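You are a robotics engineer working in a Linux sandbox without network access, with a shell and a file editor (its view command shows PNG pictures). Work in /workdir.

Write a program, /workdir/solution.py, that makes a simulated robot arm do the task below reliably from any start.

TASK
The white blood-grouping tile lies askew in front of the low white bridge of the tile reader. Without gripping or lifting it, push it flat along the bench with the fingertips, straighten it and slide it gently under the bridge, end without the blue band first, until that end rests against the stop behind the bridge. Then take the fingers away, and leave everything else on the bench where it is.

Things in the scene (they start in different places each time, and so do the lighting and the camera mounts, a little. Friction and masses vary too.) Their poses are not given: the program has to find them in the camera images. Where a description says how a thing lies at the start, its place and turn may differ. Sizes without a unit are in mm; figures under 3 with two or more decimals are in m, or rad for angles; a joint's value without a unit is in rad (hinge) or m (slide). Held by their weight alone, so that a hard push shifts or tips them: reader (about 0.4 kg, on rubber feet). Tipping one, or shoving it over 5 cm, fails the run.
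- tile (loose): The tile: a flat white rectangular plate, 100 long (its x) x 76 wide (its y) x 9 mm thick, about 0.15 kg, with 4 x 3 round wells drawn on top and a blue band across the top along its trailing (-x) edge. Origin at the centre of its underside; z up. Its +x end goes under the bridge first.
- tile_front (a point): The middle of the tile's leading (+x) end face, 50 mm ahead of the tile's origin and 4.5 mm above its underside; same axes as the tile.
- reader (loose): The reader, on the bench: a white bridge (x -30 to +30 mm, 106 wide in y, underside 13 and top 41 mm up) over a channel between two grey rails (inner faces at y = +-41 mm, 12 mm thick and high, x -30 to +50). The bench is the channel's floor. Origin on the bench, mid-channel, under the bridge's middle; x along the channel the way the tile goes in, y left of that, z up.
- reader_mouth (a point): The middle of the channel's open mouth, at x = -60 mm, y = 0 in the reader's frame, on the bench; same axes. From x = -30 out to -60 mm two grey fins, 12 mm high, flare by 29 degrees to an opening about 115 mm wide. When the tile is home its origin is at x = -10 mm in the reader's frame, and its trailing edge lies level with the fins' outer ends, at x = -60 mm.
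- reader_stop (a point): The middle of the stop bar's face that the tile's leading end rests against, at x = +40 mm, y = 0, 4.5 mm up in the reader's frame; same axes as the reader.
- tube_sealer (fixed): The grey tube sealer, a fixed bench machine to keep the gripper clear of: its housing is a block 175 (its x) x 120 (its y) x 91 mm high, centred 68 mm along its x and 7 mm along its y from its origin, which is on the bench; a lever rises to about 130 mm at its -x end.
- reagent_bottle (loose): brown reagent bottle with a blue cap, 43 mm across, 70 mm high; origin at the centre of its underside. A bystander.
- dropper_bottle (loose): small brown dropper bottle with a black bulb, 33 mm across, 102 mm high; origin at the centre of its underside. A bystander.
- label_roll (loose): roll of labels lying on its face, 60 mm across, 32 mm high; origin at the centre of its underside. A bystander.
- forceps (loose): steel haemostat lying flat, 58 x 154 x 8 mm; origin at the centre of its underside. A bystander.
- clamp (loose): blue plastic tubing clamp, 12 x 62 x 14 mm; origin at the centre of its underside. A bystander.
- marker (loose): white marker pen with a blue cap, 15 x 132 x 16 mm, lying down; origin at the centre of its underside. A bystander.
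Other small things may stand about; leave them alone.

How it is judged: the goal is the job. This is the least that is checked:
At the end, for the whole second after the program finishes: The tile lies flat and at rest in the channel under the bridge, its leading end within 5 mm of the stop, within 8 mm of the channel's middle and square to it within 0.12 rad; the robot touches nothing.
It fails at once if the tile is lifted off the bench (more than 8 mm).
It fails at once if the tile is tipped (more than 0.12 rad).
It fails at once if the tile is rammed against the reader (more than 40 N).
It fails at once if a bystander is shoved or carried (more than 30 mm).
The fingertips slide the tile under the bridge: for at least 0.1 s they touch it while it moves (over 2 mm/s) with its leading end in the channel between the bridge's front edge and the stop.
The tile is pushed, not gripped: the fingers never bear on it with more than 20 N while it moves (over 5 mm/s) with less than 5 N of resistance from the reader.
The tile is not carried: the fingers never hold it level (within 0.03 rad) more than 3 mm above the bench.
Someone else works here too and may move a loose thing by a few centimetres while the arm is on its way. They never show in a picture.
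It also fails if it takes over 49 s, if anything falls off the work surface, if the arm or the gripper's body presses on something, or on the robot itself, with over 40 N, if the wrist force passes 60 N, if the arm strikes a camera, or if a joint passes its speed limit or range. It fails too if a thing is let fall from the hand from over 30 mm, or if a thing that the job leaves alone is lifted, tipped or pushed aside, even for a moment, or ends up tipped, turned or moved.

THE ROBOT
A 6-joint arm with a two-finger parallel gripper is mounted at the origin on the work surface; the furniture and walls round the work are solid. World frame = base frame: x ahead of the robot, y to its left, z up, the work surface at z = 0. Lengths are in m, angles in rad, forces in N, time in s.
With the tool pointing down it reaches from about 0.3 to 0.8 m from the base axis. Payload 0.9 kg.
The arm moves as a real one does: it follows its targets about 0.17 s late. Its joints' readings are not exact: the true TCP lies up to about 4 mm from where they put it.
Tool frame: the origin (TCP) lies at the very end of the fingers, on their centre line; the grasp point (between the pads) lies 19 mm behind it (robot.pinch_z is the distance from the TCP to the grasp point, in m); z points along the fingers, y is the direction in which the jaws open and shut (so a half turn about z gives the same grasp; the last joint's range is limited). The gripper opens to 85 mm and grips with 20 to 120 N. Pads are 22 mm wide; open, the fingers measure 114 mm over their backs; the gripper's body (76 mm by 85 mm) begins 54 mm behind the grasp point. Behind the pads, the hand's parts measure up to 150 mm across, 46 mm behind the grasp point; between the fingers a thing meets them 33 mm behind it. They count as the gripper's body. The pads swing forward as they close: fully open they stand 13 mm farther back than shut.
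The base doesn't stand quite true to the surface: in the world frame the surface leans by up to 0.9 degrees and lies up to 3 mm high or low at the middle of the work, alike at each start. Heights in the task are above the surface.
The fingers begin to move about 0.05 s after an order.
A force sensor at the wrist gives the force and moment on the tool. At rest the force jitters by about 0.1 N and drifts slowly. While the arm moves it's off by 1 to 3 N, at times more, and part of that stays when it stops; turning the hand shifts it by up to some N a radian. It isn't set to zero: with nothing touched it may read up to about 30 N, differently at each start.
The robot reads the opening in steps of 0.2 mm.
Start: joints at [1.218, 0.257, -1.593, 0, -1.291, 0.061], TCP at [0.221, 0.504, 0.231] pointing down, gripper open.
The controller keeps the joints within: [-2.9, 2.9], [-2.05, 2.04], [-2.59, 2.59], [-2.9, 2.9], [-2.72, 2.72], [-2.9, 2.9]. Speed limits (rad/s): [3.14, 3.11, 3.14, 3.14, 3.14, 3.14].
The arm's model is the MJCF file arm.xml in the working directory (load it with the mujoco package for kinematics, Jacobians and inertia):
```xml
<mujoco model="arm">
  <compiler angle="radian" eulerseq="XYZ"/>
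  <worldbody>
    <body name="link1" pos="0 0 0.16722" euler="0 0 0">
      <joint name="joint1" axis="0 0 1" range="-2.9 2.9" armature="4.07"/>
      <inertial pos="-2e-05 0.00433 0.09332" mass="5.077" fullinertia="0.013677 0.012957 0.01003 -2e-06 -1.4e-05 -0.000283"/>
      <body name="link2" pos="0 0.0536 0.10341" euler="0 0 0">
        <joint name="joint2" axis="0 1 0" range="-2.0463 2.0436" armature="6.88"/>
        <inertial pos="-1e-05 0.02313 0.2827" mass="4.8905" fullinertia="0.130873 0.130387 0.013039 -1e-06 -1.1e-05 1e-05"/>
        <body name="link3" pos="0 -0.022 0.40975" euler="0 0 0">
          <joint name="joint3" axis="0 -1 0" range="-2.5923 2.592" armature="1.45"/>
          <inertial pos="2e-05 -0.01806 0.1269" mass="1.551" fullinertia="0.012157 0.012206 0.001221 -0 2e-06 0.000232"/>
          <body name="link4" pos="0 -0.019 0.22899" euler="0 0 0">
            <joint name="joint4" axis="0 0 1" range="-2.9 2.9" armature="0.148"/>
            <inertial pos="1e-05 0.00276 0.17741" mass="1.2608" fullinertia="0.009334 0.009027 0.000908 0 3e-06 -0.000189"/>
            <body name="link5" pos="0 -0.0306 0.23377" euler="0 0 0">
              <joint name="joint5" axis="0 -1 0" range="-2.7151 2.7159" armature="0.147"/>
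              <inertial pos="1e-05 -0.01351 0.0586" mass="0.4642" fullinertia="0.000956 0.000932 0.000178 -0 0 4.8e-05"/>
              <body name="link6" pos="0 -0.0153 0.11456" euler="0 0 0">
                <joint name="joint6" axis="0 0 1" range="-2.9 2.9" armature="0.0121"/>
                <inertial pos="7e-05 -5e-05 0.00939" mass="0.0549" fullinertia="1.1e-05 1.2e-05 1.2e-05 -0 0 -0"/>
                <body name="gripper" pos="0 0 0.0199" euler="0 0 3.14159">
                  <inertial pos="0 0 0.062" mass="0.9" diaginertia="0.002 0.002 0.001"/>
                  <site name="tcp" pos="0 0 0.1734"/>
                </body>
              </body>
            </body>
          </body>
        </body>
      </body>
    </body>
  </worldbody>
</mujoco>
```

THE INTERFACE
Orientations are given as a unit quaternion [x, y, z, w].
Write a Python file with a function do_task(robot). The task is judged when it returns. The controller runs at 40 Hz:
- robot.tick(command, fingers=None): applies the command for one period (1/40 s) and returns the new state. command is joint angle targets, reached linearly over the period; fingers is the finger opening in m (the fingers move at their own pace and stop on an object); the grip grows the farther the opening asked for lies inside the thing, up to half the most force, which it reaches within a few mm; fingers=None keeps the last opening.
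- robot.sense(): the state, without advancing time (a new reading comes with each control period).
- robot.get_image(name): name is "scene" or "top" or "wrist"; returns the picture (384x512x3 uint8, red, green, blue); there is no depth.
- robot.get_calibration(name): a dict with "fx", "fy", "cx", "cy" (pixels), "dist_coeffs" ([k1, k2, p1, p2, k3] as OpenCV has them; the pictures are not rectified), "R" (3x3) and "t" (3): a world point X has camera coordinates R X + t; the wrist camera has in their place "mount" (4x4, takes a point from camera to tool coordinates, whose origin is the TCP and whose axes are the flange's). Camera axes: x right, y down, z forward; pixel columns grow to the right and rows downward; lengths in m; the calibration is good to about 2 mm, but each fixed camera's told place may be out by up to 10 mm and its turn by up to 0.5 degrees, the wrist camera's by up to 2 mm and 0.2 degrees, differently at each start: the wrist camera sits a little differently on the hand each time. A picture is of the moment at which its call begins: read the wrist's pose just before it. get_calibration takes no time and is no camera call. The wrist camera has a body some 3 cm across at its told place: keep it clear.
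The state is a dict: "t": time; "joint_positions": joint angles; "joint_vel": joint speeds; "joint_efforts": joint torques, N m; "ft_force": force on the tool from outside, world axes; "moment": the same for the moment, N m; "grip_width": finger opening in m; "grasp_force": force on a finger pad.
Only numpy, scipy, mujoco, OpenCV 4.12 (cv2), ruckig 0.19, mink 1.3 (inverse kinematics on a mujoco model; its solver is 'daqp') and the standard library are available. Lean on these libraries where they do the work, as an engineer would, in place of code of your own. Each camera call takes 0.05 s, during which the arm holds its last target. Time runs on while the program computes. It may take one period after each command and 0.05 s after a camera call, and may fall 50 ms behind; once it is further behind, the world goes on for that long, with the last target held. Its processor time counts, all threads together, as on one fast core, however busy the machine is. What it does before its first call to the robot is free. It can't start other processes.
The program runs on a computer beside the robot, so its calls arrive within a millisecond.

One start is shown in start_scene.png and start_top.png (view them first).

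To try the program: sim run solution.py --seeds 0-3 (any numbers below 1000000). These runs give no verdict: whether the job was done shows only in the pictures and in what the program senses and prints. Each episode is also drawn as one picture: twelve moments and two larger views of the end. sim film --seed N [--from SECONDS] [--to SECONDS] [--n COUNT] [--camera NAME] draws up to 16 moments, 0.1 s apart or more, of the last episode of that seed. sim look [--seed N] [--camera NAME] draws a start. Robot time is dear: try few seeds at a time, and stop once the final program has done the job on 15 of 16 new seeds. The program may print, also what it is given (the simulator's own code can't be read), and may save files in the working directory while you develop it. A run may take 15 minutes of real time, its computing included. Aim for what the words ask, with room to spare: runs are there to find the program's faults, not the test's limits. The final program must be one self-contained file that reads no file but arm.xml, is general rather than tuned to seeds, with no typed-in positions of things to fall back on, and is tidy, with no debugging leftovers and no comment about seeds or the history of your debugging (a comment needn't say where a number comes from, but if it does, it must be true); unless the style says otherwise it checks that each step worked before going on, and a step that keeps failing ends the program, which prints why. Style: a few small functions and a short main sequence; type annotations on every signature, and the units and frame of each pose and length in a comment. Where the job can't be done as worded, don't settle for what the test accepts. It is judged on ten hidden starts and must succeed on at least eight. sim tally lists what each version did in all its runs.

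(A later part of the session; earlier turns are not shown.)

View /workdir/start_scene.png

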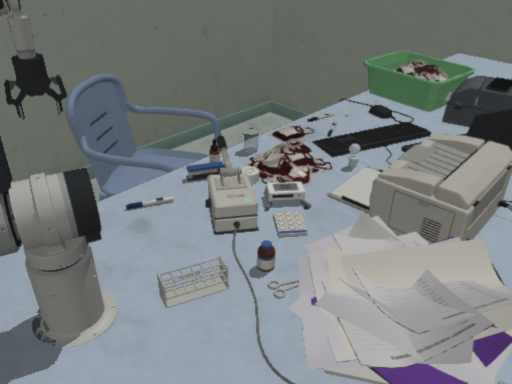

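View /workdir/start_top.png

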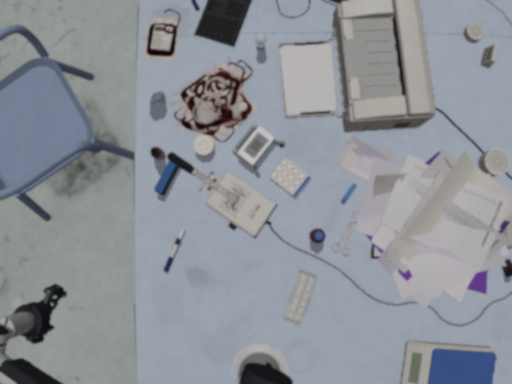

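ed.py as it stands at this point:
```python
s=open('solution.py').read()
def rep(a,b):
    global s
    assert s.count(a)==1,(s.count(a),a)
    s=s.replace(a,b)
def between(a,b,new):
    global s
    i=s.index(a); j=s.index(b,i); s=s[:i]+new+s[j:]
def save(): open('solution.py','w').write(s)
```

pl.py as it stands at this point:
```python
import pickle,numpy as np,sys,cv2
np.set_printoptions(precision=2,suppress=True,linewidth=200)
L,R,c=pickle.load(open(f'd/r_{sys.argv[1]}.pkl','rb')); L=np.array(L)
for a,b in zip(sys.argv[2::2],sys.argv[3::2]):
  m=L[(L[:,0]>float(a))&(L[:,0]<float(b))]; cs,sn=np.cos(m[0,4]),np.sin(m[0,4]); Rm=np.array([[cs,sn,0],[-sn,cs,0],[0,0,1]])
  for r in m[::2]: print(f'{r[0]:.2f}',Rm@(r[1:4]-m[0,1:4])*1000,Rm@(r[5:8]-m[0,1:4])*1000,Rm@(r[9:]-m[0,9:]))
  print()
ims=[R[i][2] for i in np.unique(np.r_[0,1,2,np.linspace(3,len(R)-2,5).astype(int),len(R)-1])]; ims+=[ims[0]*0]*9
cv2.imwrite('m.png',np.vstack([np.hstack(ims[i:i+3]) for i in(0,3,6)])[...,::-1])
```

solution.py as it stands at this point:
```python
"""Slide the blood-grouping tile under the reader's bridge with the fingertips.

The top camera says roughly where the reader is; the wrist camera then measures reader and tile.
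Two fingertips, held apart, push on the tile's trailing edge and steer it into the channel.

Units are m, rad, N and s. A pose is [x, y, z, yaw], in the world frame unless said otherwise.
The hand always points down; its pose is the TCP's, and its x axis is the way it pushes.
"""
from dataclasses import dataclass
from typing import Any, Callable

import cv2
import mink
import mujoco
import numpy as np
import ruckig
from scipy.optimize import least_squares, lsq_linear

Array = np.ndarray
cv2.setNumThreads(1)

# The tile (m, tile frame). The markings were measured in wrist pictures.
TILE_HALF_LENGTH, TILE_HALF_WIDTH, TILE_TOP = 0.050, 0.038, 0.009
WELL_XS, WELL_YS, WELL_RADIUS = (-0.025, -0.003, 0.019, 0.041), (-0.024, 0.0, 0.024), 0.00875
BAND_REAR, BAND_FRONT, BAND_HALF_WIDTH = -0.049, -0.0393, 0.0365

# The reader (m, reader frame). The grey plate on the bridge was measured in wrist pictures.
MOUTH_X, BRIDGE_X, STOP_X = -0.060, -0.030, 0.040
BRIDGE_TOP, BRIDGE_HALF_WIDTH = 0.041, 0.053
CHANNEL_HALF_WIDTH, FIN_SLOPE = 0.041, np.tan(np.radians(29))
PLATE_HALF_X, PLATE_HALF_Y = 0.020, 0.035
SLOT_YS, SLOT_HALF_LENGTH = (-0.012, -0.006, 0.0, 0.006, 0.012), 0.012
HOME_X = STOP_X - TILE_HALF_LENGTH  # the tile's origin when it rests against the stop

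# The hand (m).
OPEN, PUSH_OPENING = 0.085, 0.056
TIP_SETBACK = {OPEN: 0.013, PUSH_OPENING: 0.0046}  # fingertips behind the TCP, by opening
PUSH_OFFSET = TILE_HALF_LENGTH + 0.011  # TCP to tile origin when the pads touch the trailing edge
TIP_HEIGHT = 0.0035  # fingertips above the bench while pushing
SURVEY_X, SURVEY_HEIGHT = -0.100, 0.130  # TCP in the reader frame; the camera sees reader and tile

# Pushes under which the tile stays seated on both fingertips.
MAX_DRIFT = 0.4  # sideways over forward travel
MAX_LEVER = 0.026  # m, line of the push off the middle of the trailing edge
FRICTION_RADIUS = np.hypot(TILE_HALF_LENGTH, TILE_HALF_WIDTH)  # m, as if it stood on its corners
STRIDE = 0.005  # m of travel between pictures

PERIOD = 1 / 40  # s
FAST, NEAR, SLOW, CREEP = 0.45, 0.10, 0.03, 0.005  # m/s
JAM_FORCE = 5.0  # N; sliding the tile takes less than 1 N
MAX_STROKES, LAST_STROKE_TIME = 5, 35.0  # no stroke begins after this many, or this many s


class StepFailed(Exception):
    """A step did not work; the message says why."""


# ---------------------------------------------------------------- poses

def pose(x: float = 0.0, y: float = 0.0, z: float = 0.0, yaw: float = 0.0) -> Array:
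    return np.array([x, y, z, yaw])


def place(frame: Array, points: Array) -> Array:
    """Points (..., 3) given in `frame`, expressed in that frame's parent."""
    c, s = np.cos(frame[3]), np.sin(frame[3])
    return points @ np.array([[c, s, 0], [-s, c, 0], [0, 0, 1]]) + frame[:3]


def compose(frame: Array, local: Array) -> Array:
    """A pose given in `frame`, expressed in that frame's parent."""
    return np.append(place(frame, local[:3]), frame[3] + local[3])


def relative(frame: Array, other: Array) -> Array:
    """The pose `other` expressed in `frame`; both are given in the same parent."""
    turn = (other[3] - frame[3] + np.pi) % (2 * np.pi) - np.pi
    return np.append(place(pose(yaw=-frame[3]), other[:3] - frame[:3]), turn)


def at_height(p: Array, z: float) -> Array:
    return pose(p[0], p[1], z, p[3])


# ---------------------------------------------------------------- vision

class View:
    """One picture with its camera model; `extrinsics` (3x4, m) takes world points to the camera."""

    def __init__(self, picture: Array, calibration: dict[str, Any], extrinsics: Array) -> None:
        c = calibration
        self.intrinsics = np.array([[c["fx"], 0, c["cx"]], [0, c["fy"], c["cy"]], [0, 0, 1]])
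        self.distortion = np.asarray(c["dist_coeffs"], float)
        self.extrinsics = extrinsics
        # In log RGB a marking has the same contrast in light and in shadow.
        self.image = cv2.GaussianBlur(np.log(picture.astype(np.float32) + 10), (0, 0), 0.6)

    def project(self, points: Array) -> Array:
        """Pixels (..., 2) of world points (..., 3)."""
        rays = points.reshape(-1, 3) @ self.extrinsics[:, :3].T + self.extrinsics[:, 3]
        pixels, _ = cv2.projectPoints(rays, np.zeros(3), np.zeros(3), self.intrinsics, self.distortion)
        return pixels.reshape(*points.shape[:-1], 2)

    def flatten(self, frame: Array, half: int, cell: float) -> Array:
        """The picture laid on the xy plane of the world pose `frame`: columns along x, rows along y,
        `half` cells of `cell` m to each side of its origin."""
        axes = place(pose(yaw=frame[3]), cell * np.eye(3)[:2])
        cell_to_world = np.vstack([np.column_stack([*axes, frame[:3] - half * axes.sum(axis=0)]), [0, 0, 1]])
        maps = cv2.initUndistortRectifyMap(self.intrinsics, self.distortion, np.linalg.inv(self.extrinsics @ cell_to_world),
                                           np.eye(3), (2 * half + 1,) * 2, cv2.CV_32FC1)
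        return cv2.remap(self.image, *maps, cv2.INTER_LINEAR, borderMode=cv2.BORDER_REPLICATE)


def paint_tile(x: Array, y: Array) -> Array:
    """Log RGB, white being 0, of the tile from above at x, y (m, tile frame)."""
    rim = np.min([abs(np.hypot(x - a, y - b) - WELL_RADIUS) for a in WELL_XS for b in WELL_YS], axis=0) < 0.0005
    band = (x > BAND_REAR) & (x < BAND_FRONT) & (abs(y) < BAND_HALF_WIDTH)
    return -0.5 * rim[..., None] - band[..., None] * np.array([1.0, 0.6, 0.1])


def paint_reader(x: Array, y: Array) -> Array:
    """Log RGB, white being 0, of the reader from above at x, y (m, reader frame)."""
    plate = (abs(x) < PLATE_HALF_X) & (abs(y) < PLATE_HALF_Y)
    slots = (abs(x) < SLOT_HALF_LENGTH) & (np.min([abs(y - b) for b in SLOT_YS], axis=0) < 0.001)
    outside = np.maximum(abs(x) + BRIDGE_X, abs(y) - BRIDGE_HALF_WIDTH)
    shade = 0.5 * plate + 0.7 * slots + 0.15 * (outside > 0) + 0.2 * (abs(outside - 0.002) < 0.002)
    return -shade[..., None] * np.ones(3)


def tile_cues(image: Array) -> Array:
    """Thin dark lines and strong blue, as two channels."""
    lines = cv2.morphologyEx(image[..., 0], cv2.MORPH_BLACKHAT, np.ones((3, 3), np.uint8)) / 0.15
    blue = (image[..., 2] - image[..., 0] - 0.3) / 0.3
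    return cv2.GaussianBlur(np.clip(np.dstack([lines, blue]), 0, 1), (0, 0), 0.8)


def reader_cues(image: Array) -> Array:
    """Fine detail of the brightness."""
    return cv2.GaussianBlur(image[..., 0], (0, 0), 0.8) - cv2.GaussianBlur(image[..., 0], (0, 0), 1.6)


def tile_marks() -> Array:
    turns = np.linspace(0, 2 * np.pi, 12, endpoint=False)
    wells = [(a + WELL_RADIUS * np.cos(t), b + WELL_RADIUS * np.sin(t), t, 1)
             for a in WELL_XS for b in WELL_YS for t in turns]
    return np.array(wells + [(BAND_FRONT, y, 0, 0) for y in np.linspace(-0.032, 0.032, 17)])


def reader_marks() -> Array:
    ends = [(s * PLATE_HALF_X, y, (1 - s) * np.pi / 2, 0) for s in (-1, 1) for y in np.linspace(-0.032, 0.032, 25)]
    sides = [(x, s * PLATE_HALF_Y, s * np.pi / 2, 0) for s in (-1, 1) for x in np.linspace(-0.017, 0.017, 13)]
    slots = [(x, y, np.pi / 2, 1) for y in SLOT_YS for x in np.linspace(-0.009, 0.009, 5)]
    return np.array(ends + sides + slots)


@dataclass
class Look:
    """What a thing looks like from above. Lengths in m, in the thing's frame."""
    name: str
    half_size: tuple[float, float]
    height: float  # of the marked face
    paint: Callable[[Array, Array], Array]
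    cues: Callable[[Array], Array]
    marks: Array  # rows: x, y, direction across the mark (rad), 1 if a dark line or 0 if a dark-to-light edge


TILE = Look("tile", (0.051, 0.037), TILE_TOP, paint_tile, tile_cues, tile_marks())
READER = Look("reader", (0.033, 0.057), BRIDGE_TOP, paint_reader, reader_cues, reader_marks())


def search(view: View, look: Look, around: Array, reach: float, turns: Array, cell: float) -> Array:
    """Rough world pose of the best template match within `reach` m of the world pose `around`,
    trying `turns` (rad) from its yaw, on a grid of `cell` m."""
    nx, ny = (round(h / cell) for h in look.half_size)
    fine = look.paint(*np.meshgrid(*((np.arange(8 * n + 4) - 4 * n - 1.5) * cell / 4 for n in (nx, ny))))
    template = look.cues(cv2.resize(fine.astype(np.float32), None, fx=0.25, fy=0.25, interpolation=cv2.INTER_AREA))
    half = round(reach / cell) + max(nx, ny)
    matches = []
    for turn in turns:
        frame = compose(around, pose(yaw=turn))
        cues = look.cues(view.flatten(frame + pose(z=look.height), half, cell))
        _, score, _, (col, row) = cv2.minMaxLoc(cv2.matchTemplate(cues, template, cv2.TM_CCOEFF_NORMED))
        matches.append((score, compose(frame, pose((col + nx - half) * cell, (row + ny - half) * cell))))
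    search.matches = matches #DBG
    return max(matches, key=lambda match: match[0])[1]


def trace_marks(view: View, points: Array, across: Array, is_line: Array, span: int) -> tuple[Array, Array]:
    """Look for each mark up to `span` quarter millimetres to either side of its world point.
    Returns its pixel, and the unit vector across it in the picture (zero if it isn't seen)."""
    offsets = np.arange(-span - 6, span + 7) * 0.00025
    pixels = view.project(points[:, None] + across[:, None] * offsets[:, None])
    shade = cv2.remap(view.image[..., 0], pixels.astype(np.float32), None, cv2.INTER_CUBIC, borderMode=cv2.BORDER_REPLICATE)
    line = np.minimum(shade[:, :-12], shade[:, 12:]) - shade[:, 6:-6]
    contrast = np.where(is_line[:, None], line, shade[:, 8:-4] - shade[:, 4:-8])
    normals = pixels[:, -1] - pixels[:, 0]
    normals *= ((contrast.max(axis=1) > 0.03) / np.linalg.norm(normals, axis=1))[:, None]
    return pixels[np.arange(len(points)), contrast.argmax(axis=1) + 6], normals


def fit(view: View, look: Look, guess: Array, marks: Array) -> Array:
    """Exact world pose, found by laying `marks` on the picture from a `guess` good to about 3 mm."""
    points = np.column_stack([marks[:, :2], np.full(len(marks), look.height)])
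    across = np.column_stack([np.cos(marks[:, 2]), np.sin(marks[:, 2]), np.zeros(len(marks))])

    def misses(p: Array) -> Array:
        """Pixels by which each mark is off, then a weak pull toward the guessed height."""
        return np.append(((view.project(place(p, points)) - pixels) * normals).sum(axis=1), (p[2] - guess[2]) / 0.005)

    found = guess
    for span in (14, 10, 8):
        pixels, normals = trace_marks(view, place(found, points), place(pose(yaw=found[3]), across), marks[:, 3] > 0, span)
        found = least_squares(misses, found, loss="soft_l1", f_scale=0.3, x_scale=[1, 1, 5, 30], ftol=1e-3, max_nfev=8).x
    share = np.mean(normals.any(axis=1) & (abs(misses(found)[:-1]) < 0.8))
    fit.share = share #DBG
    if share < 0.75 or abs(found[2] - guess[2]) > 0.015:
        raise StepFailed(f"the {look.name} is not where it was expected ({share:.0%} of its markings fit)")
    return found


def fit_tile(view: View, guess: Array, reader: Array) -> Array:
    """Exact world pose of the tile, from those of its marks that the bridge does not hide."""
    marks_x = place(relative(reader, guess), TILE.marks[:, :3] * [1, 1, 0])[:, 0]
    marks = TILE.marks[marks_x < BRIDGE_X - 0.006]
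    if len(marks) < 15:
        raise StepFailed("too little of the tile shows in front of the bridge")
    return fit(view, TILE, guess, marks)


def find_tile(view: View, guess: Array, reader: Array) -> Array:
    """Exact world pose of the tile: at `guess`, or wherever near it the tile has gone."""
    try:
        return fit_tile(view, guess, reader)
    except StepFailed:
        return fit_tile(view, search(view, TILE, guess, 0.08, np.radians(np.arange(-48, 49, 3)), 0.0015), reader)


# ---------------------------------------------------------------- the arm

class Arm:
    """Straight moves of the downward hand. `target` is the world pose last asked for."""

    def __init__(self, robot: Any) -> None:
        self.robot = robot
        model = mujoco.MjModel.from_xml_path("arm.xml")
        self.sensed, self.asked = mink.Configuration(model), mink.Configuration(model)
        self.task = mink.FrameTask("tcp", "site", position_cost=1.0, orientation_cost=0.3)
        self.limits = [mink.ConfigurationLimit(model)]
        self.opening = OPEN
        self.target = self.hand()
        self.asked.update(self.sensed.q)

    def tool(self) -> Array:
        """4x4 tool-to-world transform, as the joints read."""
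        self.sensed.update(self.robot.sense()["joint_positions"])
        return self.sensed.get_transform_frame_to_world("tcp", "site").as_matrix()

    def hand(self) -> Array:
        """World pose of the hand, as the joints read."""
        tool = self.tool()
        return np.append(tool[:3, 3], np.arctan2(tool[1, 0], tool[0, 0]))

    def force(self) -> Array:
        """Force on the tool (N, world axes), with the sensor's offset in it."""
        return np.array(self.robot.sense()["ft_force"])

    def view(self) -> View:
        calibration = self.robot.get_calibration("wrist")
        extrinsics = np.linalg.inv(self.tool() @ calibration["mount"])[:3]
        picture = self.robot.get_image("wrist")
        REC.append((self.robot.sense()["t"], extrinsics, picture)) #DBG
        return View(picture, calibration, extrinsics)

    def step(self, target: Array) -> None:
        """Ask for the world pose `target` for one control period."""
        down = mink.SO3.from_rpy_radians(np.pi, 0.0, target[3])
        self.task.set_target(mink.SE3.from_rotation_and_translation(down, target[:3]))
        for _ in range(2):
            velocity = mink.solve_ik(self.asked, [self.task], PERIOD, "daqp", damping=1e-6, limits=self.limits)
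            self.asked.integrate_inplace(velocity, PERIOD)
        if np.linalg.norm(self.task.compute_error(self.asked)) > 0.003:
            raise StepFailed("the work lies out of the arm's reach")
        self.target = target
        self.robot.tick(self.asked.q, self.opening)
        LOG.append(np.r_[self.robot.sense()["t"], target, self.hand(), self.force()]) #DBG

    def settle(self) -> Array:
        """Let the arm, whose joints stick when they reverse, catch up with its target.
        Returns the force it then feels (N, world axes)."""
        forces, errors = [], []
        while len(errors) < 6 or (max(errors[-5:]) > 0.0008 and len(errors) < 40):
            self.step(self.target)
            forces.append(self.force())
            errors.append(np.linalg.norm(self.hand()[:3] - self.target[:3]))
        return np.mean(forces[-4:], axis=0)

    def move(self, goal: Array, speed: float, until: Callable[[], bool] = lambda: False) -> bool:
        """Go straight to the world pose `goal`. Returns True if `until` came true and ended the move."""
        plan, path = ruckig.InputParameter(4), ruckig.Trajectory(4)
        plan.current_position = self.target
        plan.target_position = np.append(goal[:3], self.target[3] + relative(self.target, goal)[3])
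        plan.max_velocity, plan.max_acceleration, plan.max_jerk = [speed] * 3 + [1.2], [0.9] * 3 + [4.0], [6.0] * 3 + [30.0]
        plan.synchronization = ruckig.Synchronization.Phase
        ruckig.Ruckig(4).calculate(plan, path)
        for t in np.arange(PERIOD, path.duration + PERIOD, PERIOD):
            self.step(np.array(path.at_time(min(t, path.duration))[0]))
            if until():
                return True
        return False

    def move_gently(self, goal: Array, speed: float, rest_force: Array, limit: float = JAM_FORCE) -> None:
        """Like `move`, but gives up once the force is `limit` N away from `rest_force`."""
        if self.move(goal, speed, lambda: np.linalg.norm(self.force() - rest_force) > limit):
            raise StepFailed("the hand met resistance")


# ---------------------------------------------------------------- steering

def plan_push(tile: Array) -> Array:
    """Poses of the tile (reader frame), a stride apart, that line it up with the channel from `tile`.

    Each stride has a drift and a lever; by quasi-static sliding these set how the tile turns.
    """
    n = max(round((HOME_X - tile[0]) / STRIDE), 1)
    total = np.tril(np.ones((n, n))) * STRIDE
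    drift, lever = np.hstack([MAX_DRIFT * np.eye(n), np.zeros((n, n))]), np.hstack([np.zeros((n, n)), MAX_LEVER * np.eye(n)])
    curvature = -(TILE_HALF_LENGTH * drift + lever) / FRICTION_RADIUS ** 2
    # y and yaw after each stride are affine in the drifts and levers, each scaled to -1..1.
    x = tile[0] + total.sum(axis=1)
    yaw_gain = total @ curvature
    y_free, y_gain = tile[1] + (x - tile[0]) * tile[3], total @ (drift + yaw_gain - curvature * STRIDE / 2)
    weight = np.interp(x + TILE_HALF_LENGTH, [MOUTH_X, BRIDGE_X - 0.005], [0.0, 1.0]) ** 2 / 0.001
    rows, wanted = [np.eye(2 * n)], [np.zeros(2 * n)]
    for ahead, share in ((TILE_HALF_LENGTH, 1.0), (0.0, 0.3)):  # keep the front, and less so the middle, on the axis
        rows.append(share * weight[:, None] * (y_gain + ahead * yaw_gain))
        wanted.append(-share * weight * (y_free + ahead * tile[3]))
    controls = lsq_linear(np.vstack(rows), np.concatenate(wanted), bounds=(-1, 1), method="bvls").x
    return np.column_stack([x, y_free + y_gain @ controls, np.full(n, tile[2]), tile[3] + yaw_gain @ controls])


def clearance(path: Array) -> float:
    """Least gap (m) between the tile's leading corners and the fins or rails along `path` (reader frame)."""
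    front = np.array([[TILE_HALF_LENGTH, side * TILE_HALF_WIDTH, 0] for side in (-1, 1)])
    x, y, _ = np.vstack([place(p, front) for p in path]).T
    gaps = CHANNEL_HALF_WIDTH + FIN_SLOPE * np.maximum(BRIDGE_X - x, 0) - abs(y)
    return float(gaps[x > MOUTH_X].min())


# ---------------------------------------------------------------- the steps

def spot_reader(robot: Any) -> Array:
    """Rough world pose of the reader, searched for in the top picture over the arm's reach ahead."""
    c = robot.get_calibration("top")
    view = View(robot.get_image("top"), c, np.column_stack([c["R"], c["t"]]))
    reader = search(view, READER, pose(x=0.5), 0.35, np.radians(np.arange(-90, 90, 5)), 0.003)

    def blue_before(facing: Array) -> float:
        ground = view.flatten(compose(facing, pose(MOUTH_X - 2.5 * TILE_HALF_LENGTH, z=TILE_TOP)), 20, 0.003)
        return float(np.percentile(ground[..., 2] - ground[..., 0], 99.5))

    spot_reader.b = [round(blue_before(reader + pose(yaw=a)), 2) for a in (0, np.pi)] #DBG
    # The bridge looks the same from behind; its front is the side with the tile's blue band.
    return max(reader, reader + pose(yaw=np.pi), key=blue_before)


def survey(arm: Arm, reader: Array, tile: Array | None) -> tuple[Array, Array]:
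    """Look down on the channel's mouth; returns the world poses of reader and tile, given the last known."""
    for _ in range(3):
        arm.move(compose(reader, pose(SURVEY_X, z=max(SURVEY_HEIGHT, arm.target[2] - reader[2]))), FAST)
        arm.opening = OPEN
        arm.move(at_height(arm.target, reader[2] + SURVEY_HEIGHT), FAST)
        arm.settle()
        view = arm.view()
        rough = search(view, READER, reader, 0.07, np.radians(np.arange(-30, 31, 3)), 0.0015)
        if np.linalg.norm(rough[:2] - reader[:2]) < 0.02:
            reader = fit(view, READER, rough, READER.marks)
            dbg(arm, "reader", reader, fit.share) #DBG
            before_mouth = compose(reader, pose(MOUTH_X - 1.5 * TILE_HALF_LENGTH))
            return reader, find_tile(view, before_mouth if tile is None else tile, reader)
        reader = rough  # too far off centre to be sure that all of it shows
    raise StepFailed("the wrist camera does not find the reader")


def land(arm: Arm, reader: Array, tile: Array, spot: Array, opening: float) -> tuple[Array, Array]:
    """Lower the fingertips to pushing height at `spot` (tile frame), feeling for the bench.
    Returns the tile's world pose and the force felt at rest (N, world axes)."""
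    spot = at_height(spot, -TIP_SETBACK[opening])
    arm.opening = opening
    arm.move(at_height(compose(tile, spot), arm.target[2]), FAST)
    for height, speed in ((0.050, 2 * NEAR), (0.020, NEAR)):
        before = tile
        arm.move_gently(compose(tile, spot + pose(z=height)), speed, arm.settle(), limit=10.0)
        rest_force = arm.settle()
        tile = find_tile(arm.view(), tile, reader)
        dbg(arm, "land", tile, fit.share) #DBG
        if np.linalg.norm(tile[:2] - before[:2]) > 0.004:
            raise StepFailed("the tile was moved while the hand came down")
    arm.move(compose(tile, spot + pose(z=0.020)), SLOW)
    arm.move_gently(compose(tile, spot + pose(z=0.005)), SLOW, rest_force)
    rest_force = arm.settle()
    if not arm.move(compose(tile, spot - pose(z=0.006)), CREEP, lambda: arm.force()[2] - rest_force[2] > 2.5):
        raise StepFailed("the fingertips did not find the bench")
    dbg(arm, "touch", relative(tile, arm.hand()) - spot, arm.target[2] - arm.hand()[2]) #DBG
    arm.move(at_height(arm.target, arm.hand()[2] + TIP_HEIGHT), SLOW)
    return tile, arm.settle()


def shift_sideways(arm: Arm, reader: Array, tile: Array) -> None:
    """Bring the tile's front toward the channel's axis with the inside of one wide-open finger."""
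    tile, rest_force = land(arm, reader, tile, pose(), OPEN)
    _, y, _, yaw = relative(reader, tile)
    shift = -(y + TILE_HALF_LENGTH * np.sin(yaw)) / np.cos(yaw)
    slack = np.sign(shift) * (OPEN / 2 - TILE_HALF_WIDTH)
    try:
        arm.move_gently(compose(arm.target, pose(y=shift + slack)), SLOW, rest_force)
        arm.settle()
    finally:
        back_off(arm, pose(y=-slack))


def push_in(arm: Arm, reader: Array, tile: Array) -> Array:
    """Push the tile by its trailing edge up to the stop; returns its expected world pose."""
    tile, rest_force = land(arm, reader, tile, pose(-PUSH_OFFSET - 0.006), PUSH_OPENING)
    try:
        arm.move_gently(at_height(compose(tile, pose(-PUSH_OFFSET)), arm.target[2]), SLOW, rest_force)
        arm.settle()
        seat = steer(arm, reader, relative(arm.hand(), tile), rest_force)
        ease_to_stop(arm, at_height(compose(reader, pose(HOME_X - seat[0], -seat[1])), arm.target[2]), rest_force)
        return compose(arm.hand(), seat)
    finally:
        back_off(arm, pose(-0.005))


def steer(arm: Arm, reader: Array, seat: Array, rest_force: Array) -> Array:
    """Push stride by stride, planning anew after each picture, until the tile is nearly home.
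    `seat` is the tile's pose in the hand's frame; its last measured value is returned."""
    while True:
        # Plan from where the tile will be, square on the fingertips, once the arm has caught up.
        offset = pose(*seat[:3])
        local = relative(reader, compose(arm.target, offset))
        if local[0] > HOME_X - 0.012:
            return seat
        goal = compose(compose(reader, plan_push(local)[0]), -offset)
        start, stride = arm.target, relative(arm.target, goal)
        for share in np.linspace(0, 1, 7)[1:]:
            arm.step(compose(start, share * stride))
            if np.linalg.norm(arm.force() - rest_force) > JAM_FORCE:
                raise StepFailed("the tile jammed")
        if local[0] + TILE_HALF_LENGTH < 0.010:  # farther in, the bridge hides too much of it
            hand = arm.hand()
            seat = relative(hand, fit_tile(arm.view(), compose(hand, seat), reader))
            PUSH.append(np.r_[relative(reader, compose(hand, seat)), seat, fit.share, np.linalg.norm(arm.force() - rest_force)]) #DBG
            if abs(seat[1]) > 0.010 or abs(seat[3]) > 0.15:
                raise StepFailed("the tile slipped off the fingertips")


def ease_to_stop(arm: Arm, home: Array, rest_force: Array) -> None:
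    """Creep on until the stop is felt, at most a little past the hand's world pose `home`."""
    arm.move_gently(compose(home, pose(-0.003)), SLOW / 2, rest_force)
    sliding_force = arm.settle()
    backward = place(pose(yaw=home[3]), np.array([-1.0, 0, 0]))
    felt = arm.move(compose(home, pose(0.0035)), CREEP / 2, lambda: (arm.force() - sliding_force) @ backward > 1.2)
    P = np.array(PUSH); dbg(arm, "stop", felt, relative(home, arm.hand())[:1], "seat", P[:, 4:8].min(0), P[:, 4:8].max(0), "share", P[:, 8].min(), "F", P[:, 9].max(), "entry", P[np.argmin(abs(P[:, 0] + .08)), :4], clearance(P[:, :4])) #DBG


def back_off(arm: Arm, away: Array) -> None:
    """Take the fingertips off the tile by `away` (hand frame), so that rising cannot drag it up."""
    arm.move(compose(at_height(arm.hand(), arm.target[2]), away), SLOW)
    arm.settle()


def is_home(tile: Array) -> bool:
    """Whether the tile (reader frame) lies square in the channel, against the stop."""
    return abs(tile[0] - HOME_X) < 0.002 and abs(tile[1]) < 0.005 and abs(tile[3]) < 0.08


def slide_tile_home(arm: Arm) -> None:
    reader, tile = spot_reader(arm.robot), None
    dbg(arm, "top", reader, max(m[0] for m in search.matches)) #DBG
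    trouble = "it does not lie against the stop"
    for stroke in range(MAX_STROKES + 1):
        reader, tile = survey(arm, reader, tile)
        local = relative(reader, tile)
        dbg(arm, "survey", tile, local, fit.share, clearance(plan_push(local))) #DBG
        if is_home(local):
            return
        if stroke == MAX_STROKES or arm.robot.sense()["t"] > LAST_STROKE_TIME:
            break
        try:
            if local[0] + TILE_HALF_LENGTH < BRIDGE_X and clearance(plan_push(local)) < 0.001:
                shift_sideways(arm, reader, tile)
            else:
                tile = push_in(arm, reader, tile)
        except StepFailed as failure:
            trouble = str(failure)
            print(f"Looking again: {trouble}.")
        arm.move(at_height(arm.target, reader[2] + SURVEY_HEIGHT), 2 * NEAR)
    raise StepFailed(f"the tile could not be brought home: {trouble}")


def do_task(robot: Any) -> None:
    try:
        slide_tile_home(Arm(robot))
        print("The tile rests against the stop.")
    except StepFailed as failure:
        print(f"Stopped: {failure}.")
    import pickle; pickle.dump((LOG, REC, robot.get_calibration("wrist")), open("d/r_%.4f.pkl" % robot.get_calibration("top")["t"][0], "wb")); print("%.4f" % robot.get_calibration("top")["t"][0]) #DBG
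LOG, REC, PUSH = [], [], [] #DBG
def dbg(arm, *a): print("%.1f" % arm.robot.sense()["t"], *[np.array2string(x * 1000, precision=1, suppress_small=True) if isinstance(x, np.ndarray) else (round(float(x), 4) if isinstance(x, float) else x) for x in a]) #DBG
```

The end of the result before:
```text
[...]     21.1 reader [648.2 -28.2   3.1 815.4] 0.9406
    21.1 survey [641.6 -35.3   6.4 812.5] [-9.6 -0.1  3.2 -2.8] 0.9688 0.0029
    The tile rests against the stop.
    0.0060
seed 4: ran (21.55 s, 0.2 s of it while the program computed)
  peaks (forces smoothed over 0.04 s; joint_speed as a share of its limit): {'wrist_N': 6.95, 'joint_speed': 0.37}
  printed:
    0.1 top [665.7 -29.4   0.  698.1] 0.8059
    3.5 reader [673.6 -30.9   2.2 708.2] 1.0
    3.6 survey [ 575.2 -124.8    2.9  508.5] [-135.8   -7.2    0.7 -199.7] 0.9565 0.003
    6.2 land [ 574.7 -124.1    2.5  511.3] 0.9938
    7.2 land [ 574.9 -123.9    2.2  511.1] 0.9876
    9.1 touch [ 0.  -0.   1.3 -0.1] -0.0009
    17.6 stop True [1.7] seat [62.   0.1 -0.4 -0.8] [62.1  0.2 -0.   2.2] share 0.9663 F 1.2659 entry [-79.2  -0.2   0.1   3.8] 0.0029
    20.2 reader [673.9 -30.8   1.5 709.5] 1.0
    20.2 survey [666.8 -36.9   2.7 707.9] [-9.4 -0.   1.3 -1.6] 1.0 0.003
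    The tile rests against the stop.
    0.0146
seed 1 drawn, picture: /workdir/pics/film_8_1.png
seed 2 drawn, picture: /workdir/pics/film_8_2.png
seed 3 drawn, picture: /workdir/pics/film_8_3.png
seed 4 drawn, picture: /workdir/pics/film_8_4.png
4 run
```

```bash
cd /workdir; cat > ends.py <<'E'
import pickle,numpy as np,sys,cv2
ims=[]
for k in sys.argv[1:]:
    R=pickle.load(open(f'd/r_{k}.pkl','rb'))[1]
    ims.append(np.vstack([R[0][2][:,64:448],cv2.resize(R[-1][2][10:170,160:320],(384,384),interpolation=cv2.INTER_CUBIC)]))
cv2.imwrite('m.png',np.hstack(ims)[...,::-1])
E
python ends.py 0.0133 0.0206 0.0060 0.0146; sim tally
```

View /workdir/m.png

```text
version 1, probe.py: 1 runs, on seeds 0; peak wrist force 0 N, highest fall 0 mm, largest shift of a thing to be left alone 0 mm
version 2, probe.py: 2 runs, on seeds 0,4; peak wrist force 1 N, highest fall 0 mm, largest shift of a thing to be left alone 0 mm
version 3, solution.py: 1 runs, on seeds 0; peak wrist force 7 N, highest fall 0 mm, largest shift of a thing to be left alone 0 mm
version 4, solution.py as it stands: 4 runs, on seeds 1-4; peak wrist force 8 N, highest fall 0 mm, largest shift of a thing to be left alone 0 mm
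```

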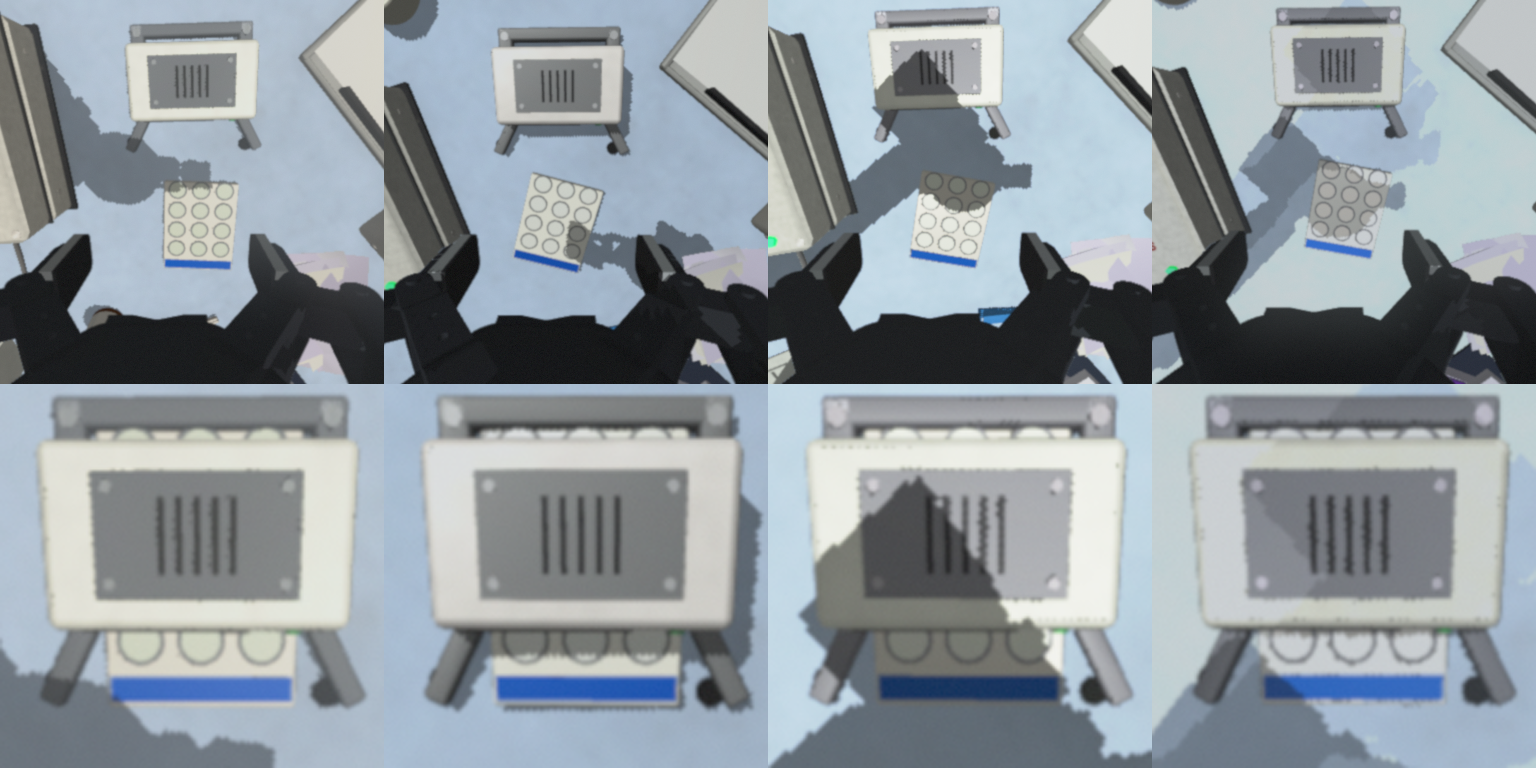

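```bash
cd /workdir; python - <<'E'
from ed import *
import ed
rep('''    return np.array(wells + [(BAND_FRONT, y, 0, 0) for y in np.linspace(-0.032, 0.032, 17)])''',
'''    band_edge = [(BAND_FRONT, y, 0, 0) for y in np.linspace(-0.032, 0.032, 25)]
    band_ends = [(x, s * BAND_HALF_WIDTH, s * np.pi / 2, 0) for s in (-1, 1) for x in np.linspace(-0.047, -0.041, 4)]
    return np.array(wells + band_edge + band_ends)''')
rep("-0.0393, 0.0365","-0.0393, 0.0363")
rep("share < 0.75","share < 0.7")
rep('''            if until():
                return True''','''            if until():
                self.step(self.hand())  # the target runs ahead of the arm: take it back
                return True''')
rep("Returns True if `until` came true and ended the move.","Stops and returns True if `until` comes true on the way.")
between("def survey","def shift_sideways",'''def survey(arm: Arm, reader: Array, tile: Array | None) -> tuple[Array, Array]:
    """Look down on the channel's mouth; returns the world poses of reader and tile, given the last known."""
    for aside in (0.0, 0.0, 0.025, -0.025):  # m; a step aside moves the hand's shadow and any glare
        vantage = compose(reader, pose(SURVEY_X, aside, SURVEY_HEIGHT))
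        arm.move(at_height(vantage, max(vantage[2], arm.target[2])), FAST)
        arm.opening = OPEN
        arm.move(vantage, FAST)
        arm.settle()
        view = arm.view()
        try:
            rough = search(view, READER, reader, 0.07, np.radians(np.arange(-30, 31, 3)), 0.0015)
            reader = fit(view, READER, rough, READER.marks)
            dbg(arm, "reader", reader, fit.share) #DBG
            if np.linalg.norm(relative(vantage, reader)[:2] + [SURVEY_X, aside]) > 0.02:
                raise StepFailed("the reader keeps moving")
            before_mouth = compose(reader, pose(MOUTH_X - 1.5 * TILE_HALF_LENGTH))
            return reader, find_tile(view, before_mouth if tile is None else tile, reader)
        except StepFailed as failure:
            trouble = failure
            dbg(arm, "survey failed", failure) #DBG
    raise trouble


def hover(arm: Arm, reader: Array, tile: Array, spot: Array, opening: float) -> tuple[Array, Array]:
    """Bring the fingertips down to just over `spot` (tile frame) and check that the tile is still there.
    Returns the tile's world pose and the force felt at rest (N, world axes)."""
    arm.opening = opening
    over_spot = compose(tile, spot + pose(z=HOVER_HEIGHT - TIP_SETBACK[opening]))
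    rest_force = arm.force()
    arm.move(at_height(over_spot, arm.target[2]), FAST)
    arm.move(over_spot + pose(z=0.025), FAST)
    arm.move_gently(over_spot, NEAR, rest_force, limit=2 * JAM_FORCE)
    rest_force = arm.settle()
    seen = fit_tile(arm.view(), tile, reader)
    dbg(arm, "hover", relative(tile, seen), fit.share) #DBG
    if np.linalg.norm(seen[:2] - tile[:2]) > 0.004:
        raise StepFailed("the tile was moved while the hand came down")
    return seen, rest_force


def feel_bench(arm: Arm, reader: Array, tile: Array) -> float:
    """World height (m) of the bench, as the joints tell it, from a light touch behind the tile."""
    tile, rest_force = hover(arm, reader, tile, pose(BEHIND_TILE), PUSH_OPENING)
    expected = compose(tile, pose(BEHIND_TILE, z=-TIP_SETBACK[PUSH_OPENING]))
    arm.move_gently(expected + pose(z=0.004), SLOW, rest_force)
    rest_force = arm.settle()
    if not arm.move(expected - pose(z=0.006), CREEP, lambda: arm.force()[2] - rest_force[2] > 2.5):
        raise StepFailed("the fingertips did not find the bench")
    bench = arm.hand()[2] + TIP_SETBACK[PUSH_OPENING]
    dbg(arm, "touch", np.array([bench - tile[2]])) #DBG
    arm.move(arm.target + pose(z=2 * TIP_HEIGHT), SLOW)
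    arm.settle()
    return bench


def land(arm: Arm, reader: Array, tile: Array, bench: float, spot: Array, opening: float) -> tuple[Array, Array]:
    """Lower the fingertips to pushing height at `spot` (tile frame), over a bench at world height `bench`.
    Returns the tile's world pose and the force felt at rest (N, world axes)."""
    tile, rest_force = hover(arm, reader, tile, spot, opening)
    arm.move_gently(at_height(compose(tile, spot), bench + TIP_HEIGHT - TIP_SETBACK[opening]), SLOW, rest_force)
    return tile, arm.settle()


''')
rep("def shift_sideways(arm: Arm, reader: Array, tile: Array)","def shift_sideways(arm: Arm, reader: Array, tile: Array, bench: float)")
rep("def push_in(arm: Arm, reader: Array, tile: Array)","def push_in(arm: Arm, reader: Array, tile: Array, bench: float)")
rep("land(arm, reader, tile, pose(), OPEN)","land(arm, reader, tile, bench, pose(), OPEN)")
rep("land(arm, reader, tile, pose(-PUSH_OFFSET - 0.006), PUSH_OPENING)","land(arm, reader, tile, bench, pose(BEHIND_TILE), PUSH_OPENING)")
rep("TIP_HEIGHT = 0.0035  # fingertips above the bench while pushing","BEHIND_TILE = -PUSH_OFFSET - 0.007  # x in the tile frame at which the TCP comes down\nTIP_HEIGHT, HOVER_HEIGHT = 0.0035, 0.022  # fingertips above the bench: pushing, and just before")
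rep("0.45, 0.10, 0.03, 0.005","0.45, 0.06, 0.025, 0.005")
rep("MAX_STROKES, LAST_STROKE_TIME = 5, 35.0  # no stroke begins after this many, or this many s","LAST_START = 32.0  # s; a push begun later would not end in the time allowed")
between("def slide_tile_home","def do_task",'''def needs_shift(tile: Array) -> bool:
    """Whether the tile (reader frame) is too far off line to be steered past the fins."""
    return tile[0] + TILE_HALF_LENGTH < BRIDGE_X and clearance(plan_push(tile)) < 0.001


def slide_tile_home(arm: Arm) -> None:
    """Look, take the next step, and look again, until the tile is seen to be home."""
    reader, tile = survey(arm, spot_reader(arm.robot), None)
    bench, trouble = None, "it does not lie against the stop"
    while not is_home(relative(reader, tile)):
        dbg(arm, "survey", tile, relative(reader, tile), fit.share, clearance(plan_push(relative(reader, tile)))) #DBG
        if arm.robot.sense()["t"] > LAST_START:
            raise StepFailed(f"no time is left to bring the tile home: {trouble}")
        try:
            if bench is None:
                bench = feel_bench(arm, reader, tile)
            elif needs_shift(relative(reader, tile)):
                shift_sideways(arm, reader, tile, bench)
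            else:
                tile = push_in(arm, reader, tile, bench)
        except StepFailed as failure:
            trouble = str(failure)
            print(f"Looking again: {trouble}.")
        arm.move(at_height(arm.target, reader[2] + SURVEY_HEIGHT), FAST)
        reader, tile = survey(arm, reader, tile)
    dbg(arm, "final", relative(reader, tile), fit.share) #DBG


''')
rep('''    view = View(robot.get_image("top"), c, np.column_stack([c["R"], c["t"]]))
''','''    view = View(robot.get_image("top"), c, np.column_stack([c["R"], c["t"]]))
    TOP.append(view.image); TOP.append(c) #DBG
''')
rep("LOG, REC, PUSH = [], [], []","LOG, REC, PUSH, TOP = [], [], [], []")
rep('robot.get_calibration("wrist")), open','robot.get_calibration("wrist"), TOP), open')
save()
E
sed -i 's/^L,R,c=/L,R,c,*_=/' pl.py
cat > mk.py <<'E'
s=open('solution.py').read()
open('test_shift.py','w').write(s+'''
_fb=feel_bench
def feel_bench(arm,reader,tile):
    b=_fb(arm,reader,tile)
    arm.move(at_height(arm.target,.06),FAST)
    sg=np.sign(relative(reader,tile)[3])
    tile,f=land(arm,reader,tile,b,pose(),OPEN)
    arm.move_gently(compose(arm.target,pose(y=sg*.036)),SLOW,f); arm.settle(); back_off(arm,pose(y=-sg*.0045))
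    return b
''')
E
python mk.py; sim run test_shift.py --seeds 2,5
```

```text
seed 2: ran (35.53 s, 0.51 s of it while the program computed)
  peaks (forces smoothed over 0.04 s; joint_speed as a share of its limit): {'wrist_N': 6.7, 'joint_speed': 0.37}
  printed:
    3.5 reader [672.6 -34.7   2.  708.3] 1.0
    3.6 survey [ 564.9 -118.     4.4  434.8] [-136.     6.8    2.4 -273.5] 0.8757 0.003
    6.2 hover [-0.1  1.3 -0.7  4. ] 0.9548
    8.5 touch [-0.5]
    12.6 hover [-0.1  1.1 -1.1  1.7] 0.9379
    18.3 reader [672.6 -34.7   2.2 707.6] 1.0
    18.4 survey [ 577.9 -146.3    4.9  430. ] [-144.5  -23.2    2.7 -277.6] 0.904 -0.0142
    20.9 hover [-0.2  0.9 -1.1  2.3] 0.9379
    Looking again: the hand met resistance.
    25.4 reader [672.7 -34.7   2.3 706.7] 1.0
    25.4 survey [ 577.4 -144.8    4.6  427.7] [-144.   -21.9    2.3 -279. ] 0.9096 -0.0133
    27.8 hover [-0.1  1.1 -0.7  2.4] 0.9379
    34.1 reader [672.8 -34.6   1.9 706.5] 1.0
    34.2 survey [ 563.4 -112.     4.3  426.4] [-133.5   12.2    2.4 -280.1] 0.904 0.003
    Stopped: no time is left to bring the tile home: the hand met resistance.
    0.0206
seed 5: ran (35.74 s, 0.49 s of it while the program computed)
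  peaks (forces smoothed over 0.04 s; joint_speed as a share of its limit): {'wrist_N': 6.29, 'joint_speed': 0.37}
  printed:
    3.5 reader [669.4 -40.4   2.8 747.7] 0.9802
    3.6 survey [ 567.5 -144.8    4.2  470.8] [-145.7   -7.3    1.4 -276.9] 0.9209 0.0027
    6.1 hover [-0.2  0.3 -1.   4.7] 0.9718
    8.2 touch [0.3]
    12.2 hover [-0.1  0.1 -1.1  2. ] 0.9096
    17.9 reader [669.4 -40.5   2.8 746.8] 0.9802
    18.1 survey [ 581.3 -172.9    5.   465.2] [-154.5  -37.4    2.2 -281.6] 0.9096 -0.0267
    20.5 hover [-0.4 -0.1 -1.6  2.1] 0.8983
    Looking again: the hand met resistance.
    25.3 reader [669.5 -40.2   2.  749.8] 0.9901
    25.4 survey [ 581.1 -172.2    4.9  463.7] [-154.7  -36.3    2.9 -286.2] 0.9153 -0.026
    27.8 hover [-0.4 -0.1 -1.5  1.8] 0.9096
    34.3 reader [669.6 -40.1   1.8 750.1] 0.9703
    34.4 survey [ 559.5 -125.     4.   461.3] [-138.4   12.9    2.2 -288.8] 0.9153 0.003
    Stopped: no time is left to bring the tile home: the hand met resistance.
    0.0120
seed 2 drawn, picture: /workdir/pics/film_10_2.png
seed 5 drawn, picture: /workdir/pics/film_10_5.png
2 run
```

```bash
cd /workdir; python pl.py 0.0206 20.7 23.4; python pl.py 0.0120 20.9 22.8
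```

```text
20.73 [0. 0. 0.] [-0.18  0.13  0.55] [0. 0. 0.]
20.77 [0. 0. 0.] [-0.03  0.03  0.44] [-0.19  0.08  0.14]
20.82 [0. 0. 0.] [ 0.04 -0.06  0.4 ] [-0.38  0.07  0.34]
20.93 [-0.    0.01 -0.13] [ 0.13 -0.03  0.31] [-0.2   0.03  0.23]
20.98 [-0.01  0.04 -0.91] [ 0.13 -0.05  0.26] [-0.19 -0.04  0.25]
21.02 [-0.02  0.09 -2.14] [ 0.14 -0.07  0.11] [-0.02  0.2   0.38]
21.07 [-0.03  0.15 -3.39] [ 0.13 -0.09 -0.32] [0.09 0.2  0.34]
21.12 [-0.05  0.2  -4.64] [ 0.14 -0.11 -1.01] [-0.16  0.06  0.4 ]
21.18 [-0.06  0.26 -5.89] [ 0.1  -0.05 -2.  ] [-0.41  0.19  0.37]
21.23 [-0.07  0.31 -7.14] [ 0.04 -0.03 -3.15] [-0.69  0.44  0.38]
21.27 [-0.08  0.37 -8.39] [-0.13  0.09 -4.45] [-0.16  0.57  0.2 ]
21.32 [-0.1   0.42 -9.64] [-0.15  0.12 -5.67] [-0.    0.26  0.3 ]
21.38 [ -0.11   0.47 -10.89] [-0.19  0.15 -6.9 ] [-0.01  0.17  0.12]
21.43 [ -0.12   0.53 -12.14] [-0.26  0.18 -8.15] [0.02 0.04 0.2 ]
21.48 [ -0.13   0.58 -13.39] [-0.34  0.25 -9.45] [-0.15 -0.09  0.38]
21.52 [ -0.15   0.64 -14.64] [ -0.34   0.24 -10.64] [-0.12  0.02  0.25]
21.57 [ -0.16   0.69 -15.89] [ -0.33   0.25 -11.85] [-0.54 -0.12  0.17]
21.62 [ -0.17   0.75 -17.14] [ -0.38   0.32 -13.13] [-0.28  0.08  0.32]
21.68 [ -0.18   0.8  -18.39] [ -0.41   0.3  -14.35] [-0.33 -0.18  0.59]
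21.73 [ -0.19   0.85 -19.57] [ -0.45   0.32 -15.59] [-0.37 -0.12  0.61]
21.77 [ -0.2    0.88 -20.19] [ -0.48   0.36 -16.83] [-0.4  -0.16  0.38]
21.82 [ -0.2    0.88 -20.25] [ -0.54   0.41 -18.01] [-0.11 -0.57  0.17]
21.88 [ -0.2    0.88 -20.25] [ -0.59   0.42 -18.93] [-0.18 -0.81  0.32]
21.93 [ -0.2    0.88 -20.25] [ -0.66   0.45 -19.56] [-0.17 -0.41  0.18]
21.98 [ -0.2    0.88 -20.25] [ -0.67   0.51 -19.95] [-0.26 -0.65  0.27]
22.02 [ -0.2    0.88 -20.25] [ -0.62   0.47 -20.07] [-0.34 -0.68  0.29]
22.07 [ -0.2    0.9  -20.25] [ -0.58   0.42 -20.1 ] [-0.13 -0.71  0.08]
22.12 [ -0.2    1.35 -20.25] [ -0.53   0.4  -20.1 ] [-0.15 -0.5   0.3 ]
22.18 [ -0.21   2.55 -20.25] [ -0.53   0.39 -20.13] [ 0.06 -0.66  0.5 ]
22.23 [ -0.21   3.92 -20.25] [ -0.71   0.51 -20.31] [-0.07 -0.78  0.34]
22.27 [ -0.21   5.3  -20.25] [ -1.02   1.17 -20.8 ] [-0.32 -0.71  0.71]
22.32 [ -0.21   6.68 -20.25] [ -1.31   2.27 -21.47] [-0.2  -0.59  0.62]
22.38 [ -0.22   8.05 -20.25] [ -1.55   3.74 -22.24] [-0.02 -0.81  0.44]
22.43 [ -0.22   9.43 -20.25] [ -1.68   5.22 -22.93] [-2.03 -4.53  3.89]
22.48 [ -1.68   5.2  -22.93] [ -1.32   6.29 -22.8 ] [-0.35 -0.72 -0.12]
22.52 [ -1.65   4.74 -22.93] [ -1.42   6.97 -22.9 ] [-0.53 -0.92  1.06]
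22.57 [ -1.55   3.5  -22.93] [ -1.41   6.92 -22.99] [-1.96 -0.32  3.  ]
22.62 [ -1.45   2.12 -22.93] [ -1.37   6.92 -22.96] [-2.2  -0.27  3.19]
22.68 [ -1.39   1.31 -22.93] [ -1.41   6.83 -22.95] [-2.07  1.43  3.53]
22.73 [ -1.38   1.21 -22.93] [ -1.54   6.63 -22.93] [0.24 3.22 3.57]
22.77 [ -1.38   1.21 -22.93] [ -1.46   5.75 -22.67] [-0.62 -0.13  0.19]
22.82 [ -1.38   1.21 -22.93] [ -1.23   4.46 -22.19] [-0.06 -0.12  0.32]
22.88 [ -1.38   1.21 -22.93] [ -1.04   3.37 -21.96] [-0.17  0.07  0.24]
22.93 [ -1.38   1.21 -22.93] [ -1.     2.63 -22.02] [-0.19 -0.13  0.26]
22.98 [ -1.38   1.21 -22.93] [ -1.04   2.09 -22.17] [-0.24 -0.04  0.35]
23.02 [ -1.38   1.21 -22.93] [ -1.1    1.87 -22.44] [-0.27  0.06  0.46]
23.07 [ -1.38   1.21 -22.93] [ -1.11   1.68 -22.62] [-0.27  0.08  0.32]
23.12 [ -1.38   1.21 -22.93] [ -1.17   1.52 -22.73] [-0.43  0.08  0.65]
23.18 [ -1.38   1.21 -22.91] [ -1.11   1.42 -22.8 ] [-0.26  0.08  0.42]
23.23 [ -1.38   1.21 -22.5 ] [ -1.12   1.34 -22.86] [-0.23  0.04  0.62]
23.27 [ -1.38   1.21 -20.97] [ -1.1    1.3  -22.87] [-0.41  0.1   0.4 ]
23.32 [ -1.38   1.21 -17.58] [ -1.02   1.2  -22.77] [-0.34  0.13  0.41]
23.38 [ -1.38   1.21 -11.96] [ -1.19   1.26 -22.69] [-0.02  0.19  0.6 ]

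20.91 [0. 0. 0.] [0.15 0.05 3.97] [0. 0. 0.]
20.96 [-0.02 -0.   -1.25] [0.11 0.07 2.73] [0.1  0.04 0.11]
21.01 [-0.05 -0.01 -2.5 ] [0.1  0.08 1.47] [ 0.2   0.05 -0.17]
21.06 [-0.07 -0.01 -3.75] [0.07 0.15 0.21] [ 0.29  0.03 -0.16]
21.11 [-0.1  -0.02 -5.  ] [ 0.08  0.14 -1.02] [ 0.53  0.2  -0.04]
21.16 [-0.12 -0.02 -6.25] [-0.04  0.09 -2.29] [ 0.49 -0.07 -0.1 ]
21.21 [-0.15 -0.02 -7.5 ] [-0.09 -0.   -3.47] [ 0.37 -0.14 -0.11]
21.26 [-0.17 -0.03 -8.75] [-0.16  0.   -4.76] [0.8  0.15 0.16]
21.31 [ -0.2   -0.03 -10.  ] [-0.2  -0.07 -5.95] [ 0.84  0.18 -0.09]
21.36 [ -0.22  -0.04 -11.13] [-0.21 -0.07 -7.23] [1.01 0.38 0.05]
21.41 [ -0.23  -0.04 -11.61] [-0.2  -0.07 -8.44] [0.69 0.43 0.02]
21.46 [ -0.23  -0.04 -11.63] [-0.27 -0.03 -9.6 ] [ 0.72  0.26 -0.43]
21.51 [ -0.23  -0.04 -11.63] [ -0.33   0.01 -10.47] [ 0.38  0.36 -0.57]
21.56 [ -0.23  -0.04 -11.63] [ -0.37   0.06 -11.07] [ 0.37  0.45 -0.41]
21.61 [ -0.23  -0.04 -11.63] [ -0.34   0.05 -11.37] [ 0.29  0.25 -0.38]
21.66 [ -0.23  -0.04 -11.63] [ -0.29  -0.01 -11.46] [ 0.41  0.12 -0.38]
21.71 [ -0.23   0.1  -11.63] [ -0.26  -0.05 -11.48] [ 0.43  0.29 -0.45]
21.76 [ -0.23   0.98 -11.63] [ -0.22  -0.08 -11.5 ] [ 0.48  0.29 -0.39]
21.81 [ -0.23   2.35 -11.63] [ -0.28  -0.02 -11.57] [ 0.72  0.25 -0.29]
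21.86 [ -0.24   3.75 -11.63] [ -0.64   0.31 -11.99] [ 0.74  0.06 -0.26]
21.91 [ -0.24   5.15 -11.63] [ -1.31   0.89 -12.64] [ 0.55  0.44 -0.28]
21.96 [ -0.24   6.56 -11.63] [ -2.14   1.65 -13.44] [ 0.45 -0.07 -0.26]
22.01 [ -0.24   7.96 -11.63] [ -2.7    2.8  -14.32] [-0.08 -2.29  2.3 ]
22.06 [ -2.5    3.14 -14.38] [ -2.35   3.69 -14.23] [ 0.53 -0.45 -0.18]
22.11 [ -2.5    2.99 -14.38] [ -2.54   5.05 -14.23] [ 0.5   1.27 -0.4 ]
22.16 [ -2.47   2.1  -14.38] [ -2.44   5.12 -14.33] [-0.41  1.15  0.57]
22.21 [ -2.42   0.7  -14.38] [ -2.35   5.02 -14.33] [-0.3   0.99  0.24]
22.26 [ -2.37  -0.46 -14.38] [ -2.27   4.93 -14.34] [ 0.24  0.9  -0.06]
22.31 [ -2.36  -0.8  -14.38] [ -2.43   4.63 -14.31] [ 0.43  0.98 -0.68]
22.36 [ -2.36  -0.81 -14.38] [ -2.32   3.61 -13.87] [ 0.36  0.74 -0.05]
22.41 [ -2.36  -0.81 -14.38] [ -1.98   2.23 -13.46] [ 0.57  0.22 -0.01]
22.46 [ -2.36  -0.81 -14.38] [ -1.81   1.15 -13.36] [ 0.37  0.13 -0.15]
22.51 [ -2.36  -0.81 -14.38] [ -1.75   0.43 -13.46] [-0.11  0.14 -0.43]
22.56 [ -2.36  -0.81 -14.38] [ -1.86  -0.02 -13.72] [ 0.09  0.15 -0.5 ]
22.61 [ -2.36  -0.81 -14.38] [ -1.93  -0.3  -13.96] [ 0.06  0.58 -0.51]
22.66 [ -2.36  -0.81 -14.38] [ -1.96  -0.5  -14.13] [ 0.11  0.56 -0.49]
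22.71 [ -2.36  -0.81 -14.38] [ -1.97  -0.71 -14.16] [ 0.16  0.6  -0.54]
22.76 [ -2.36  -0.81 -14.25] [ -1.94  -0.82 -14.2 ] [ 0.28  0.43 -0.36]
```

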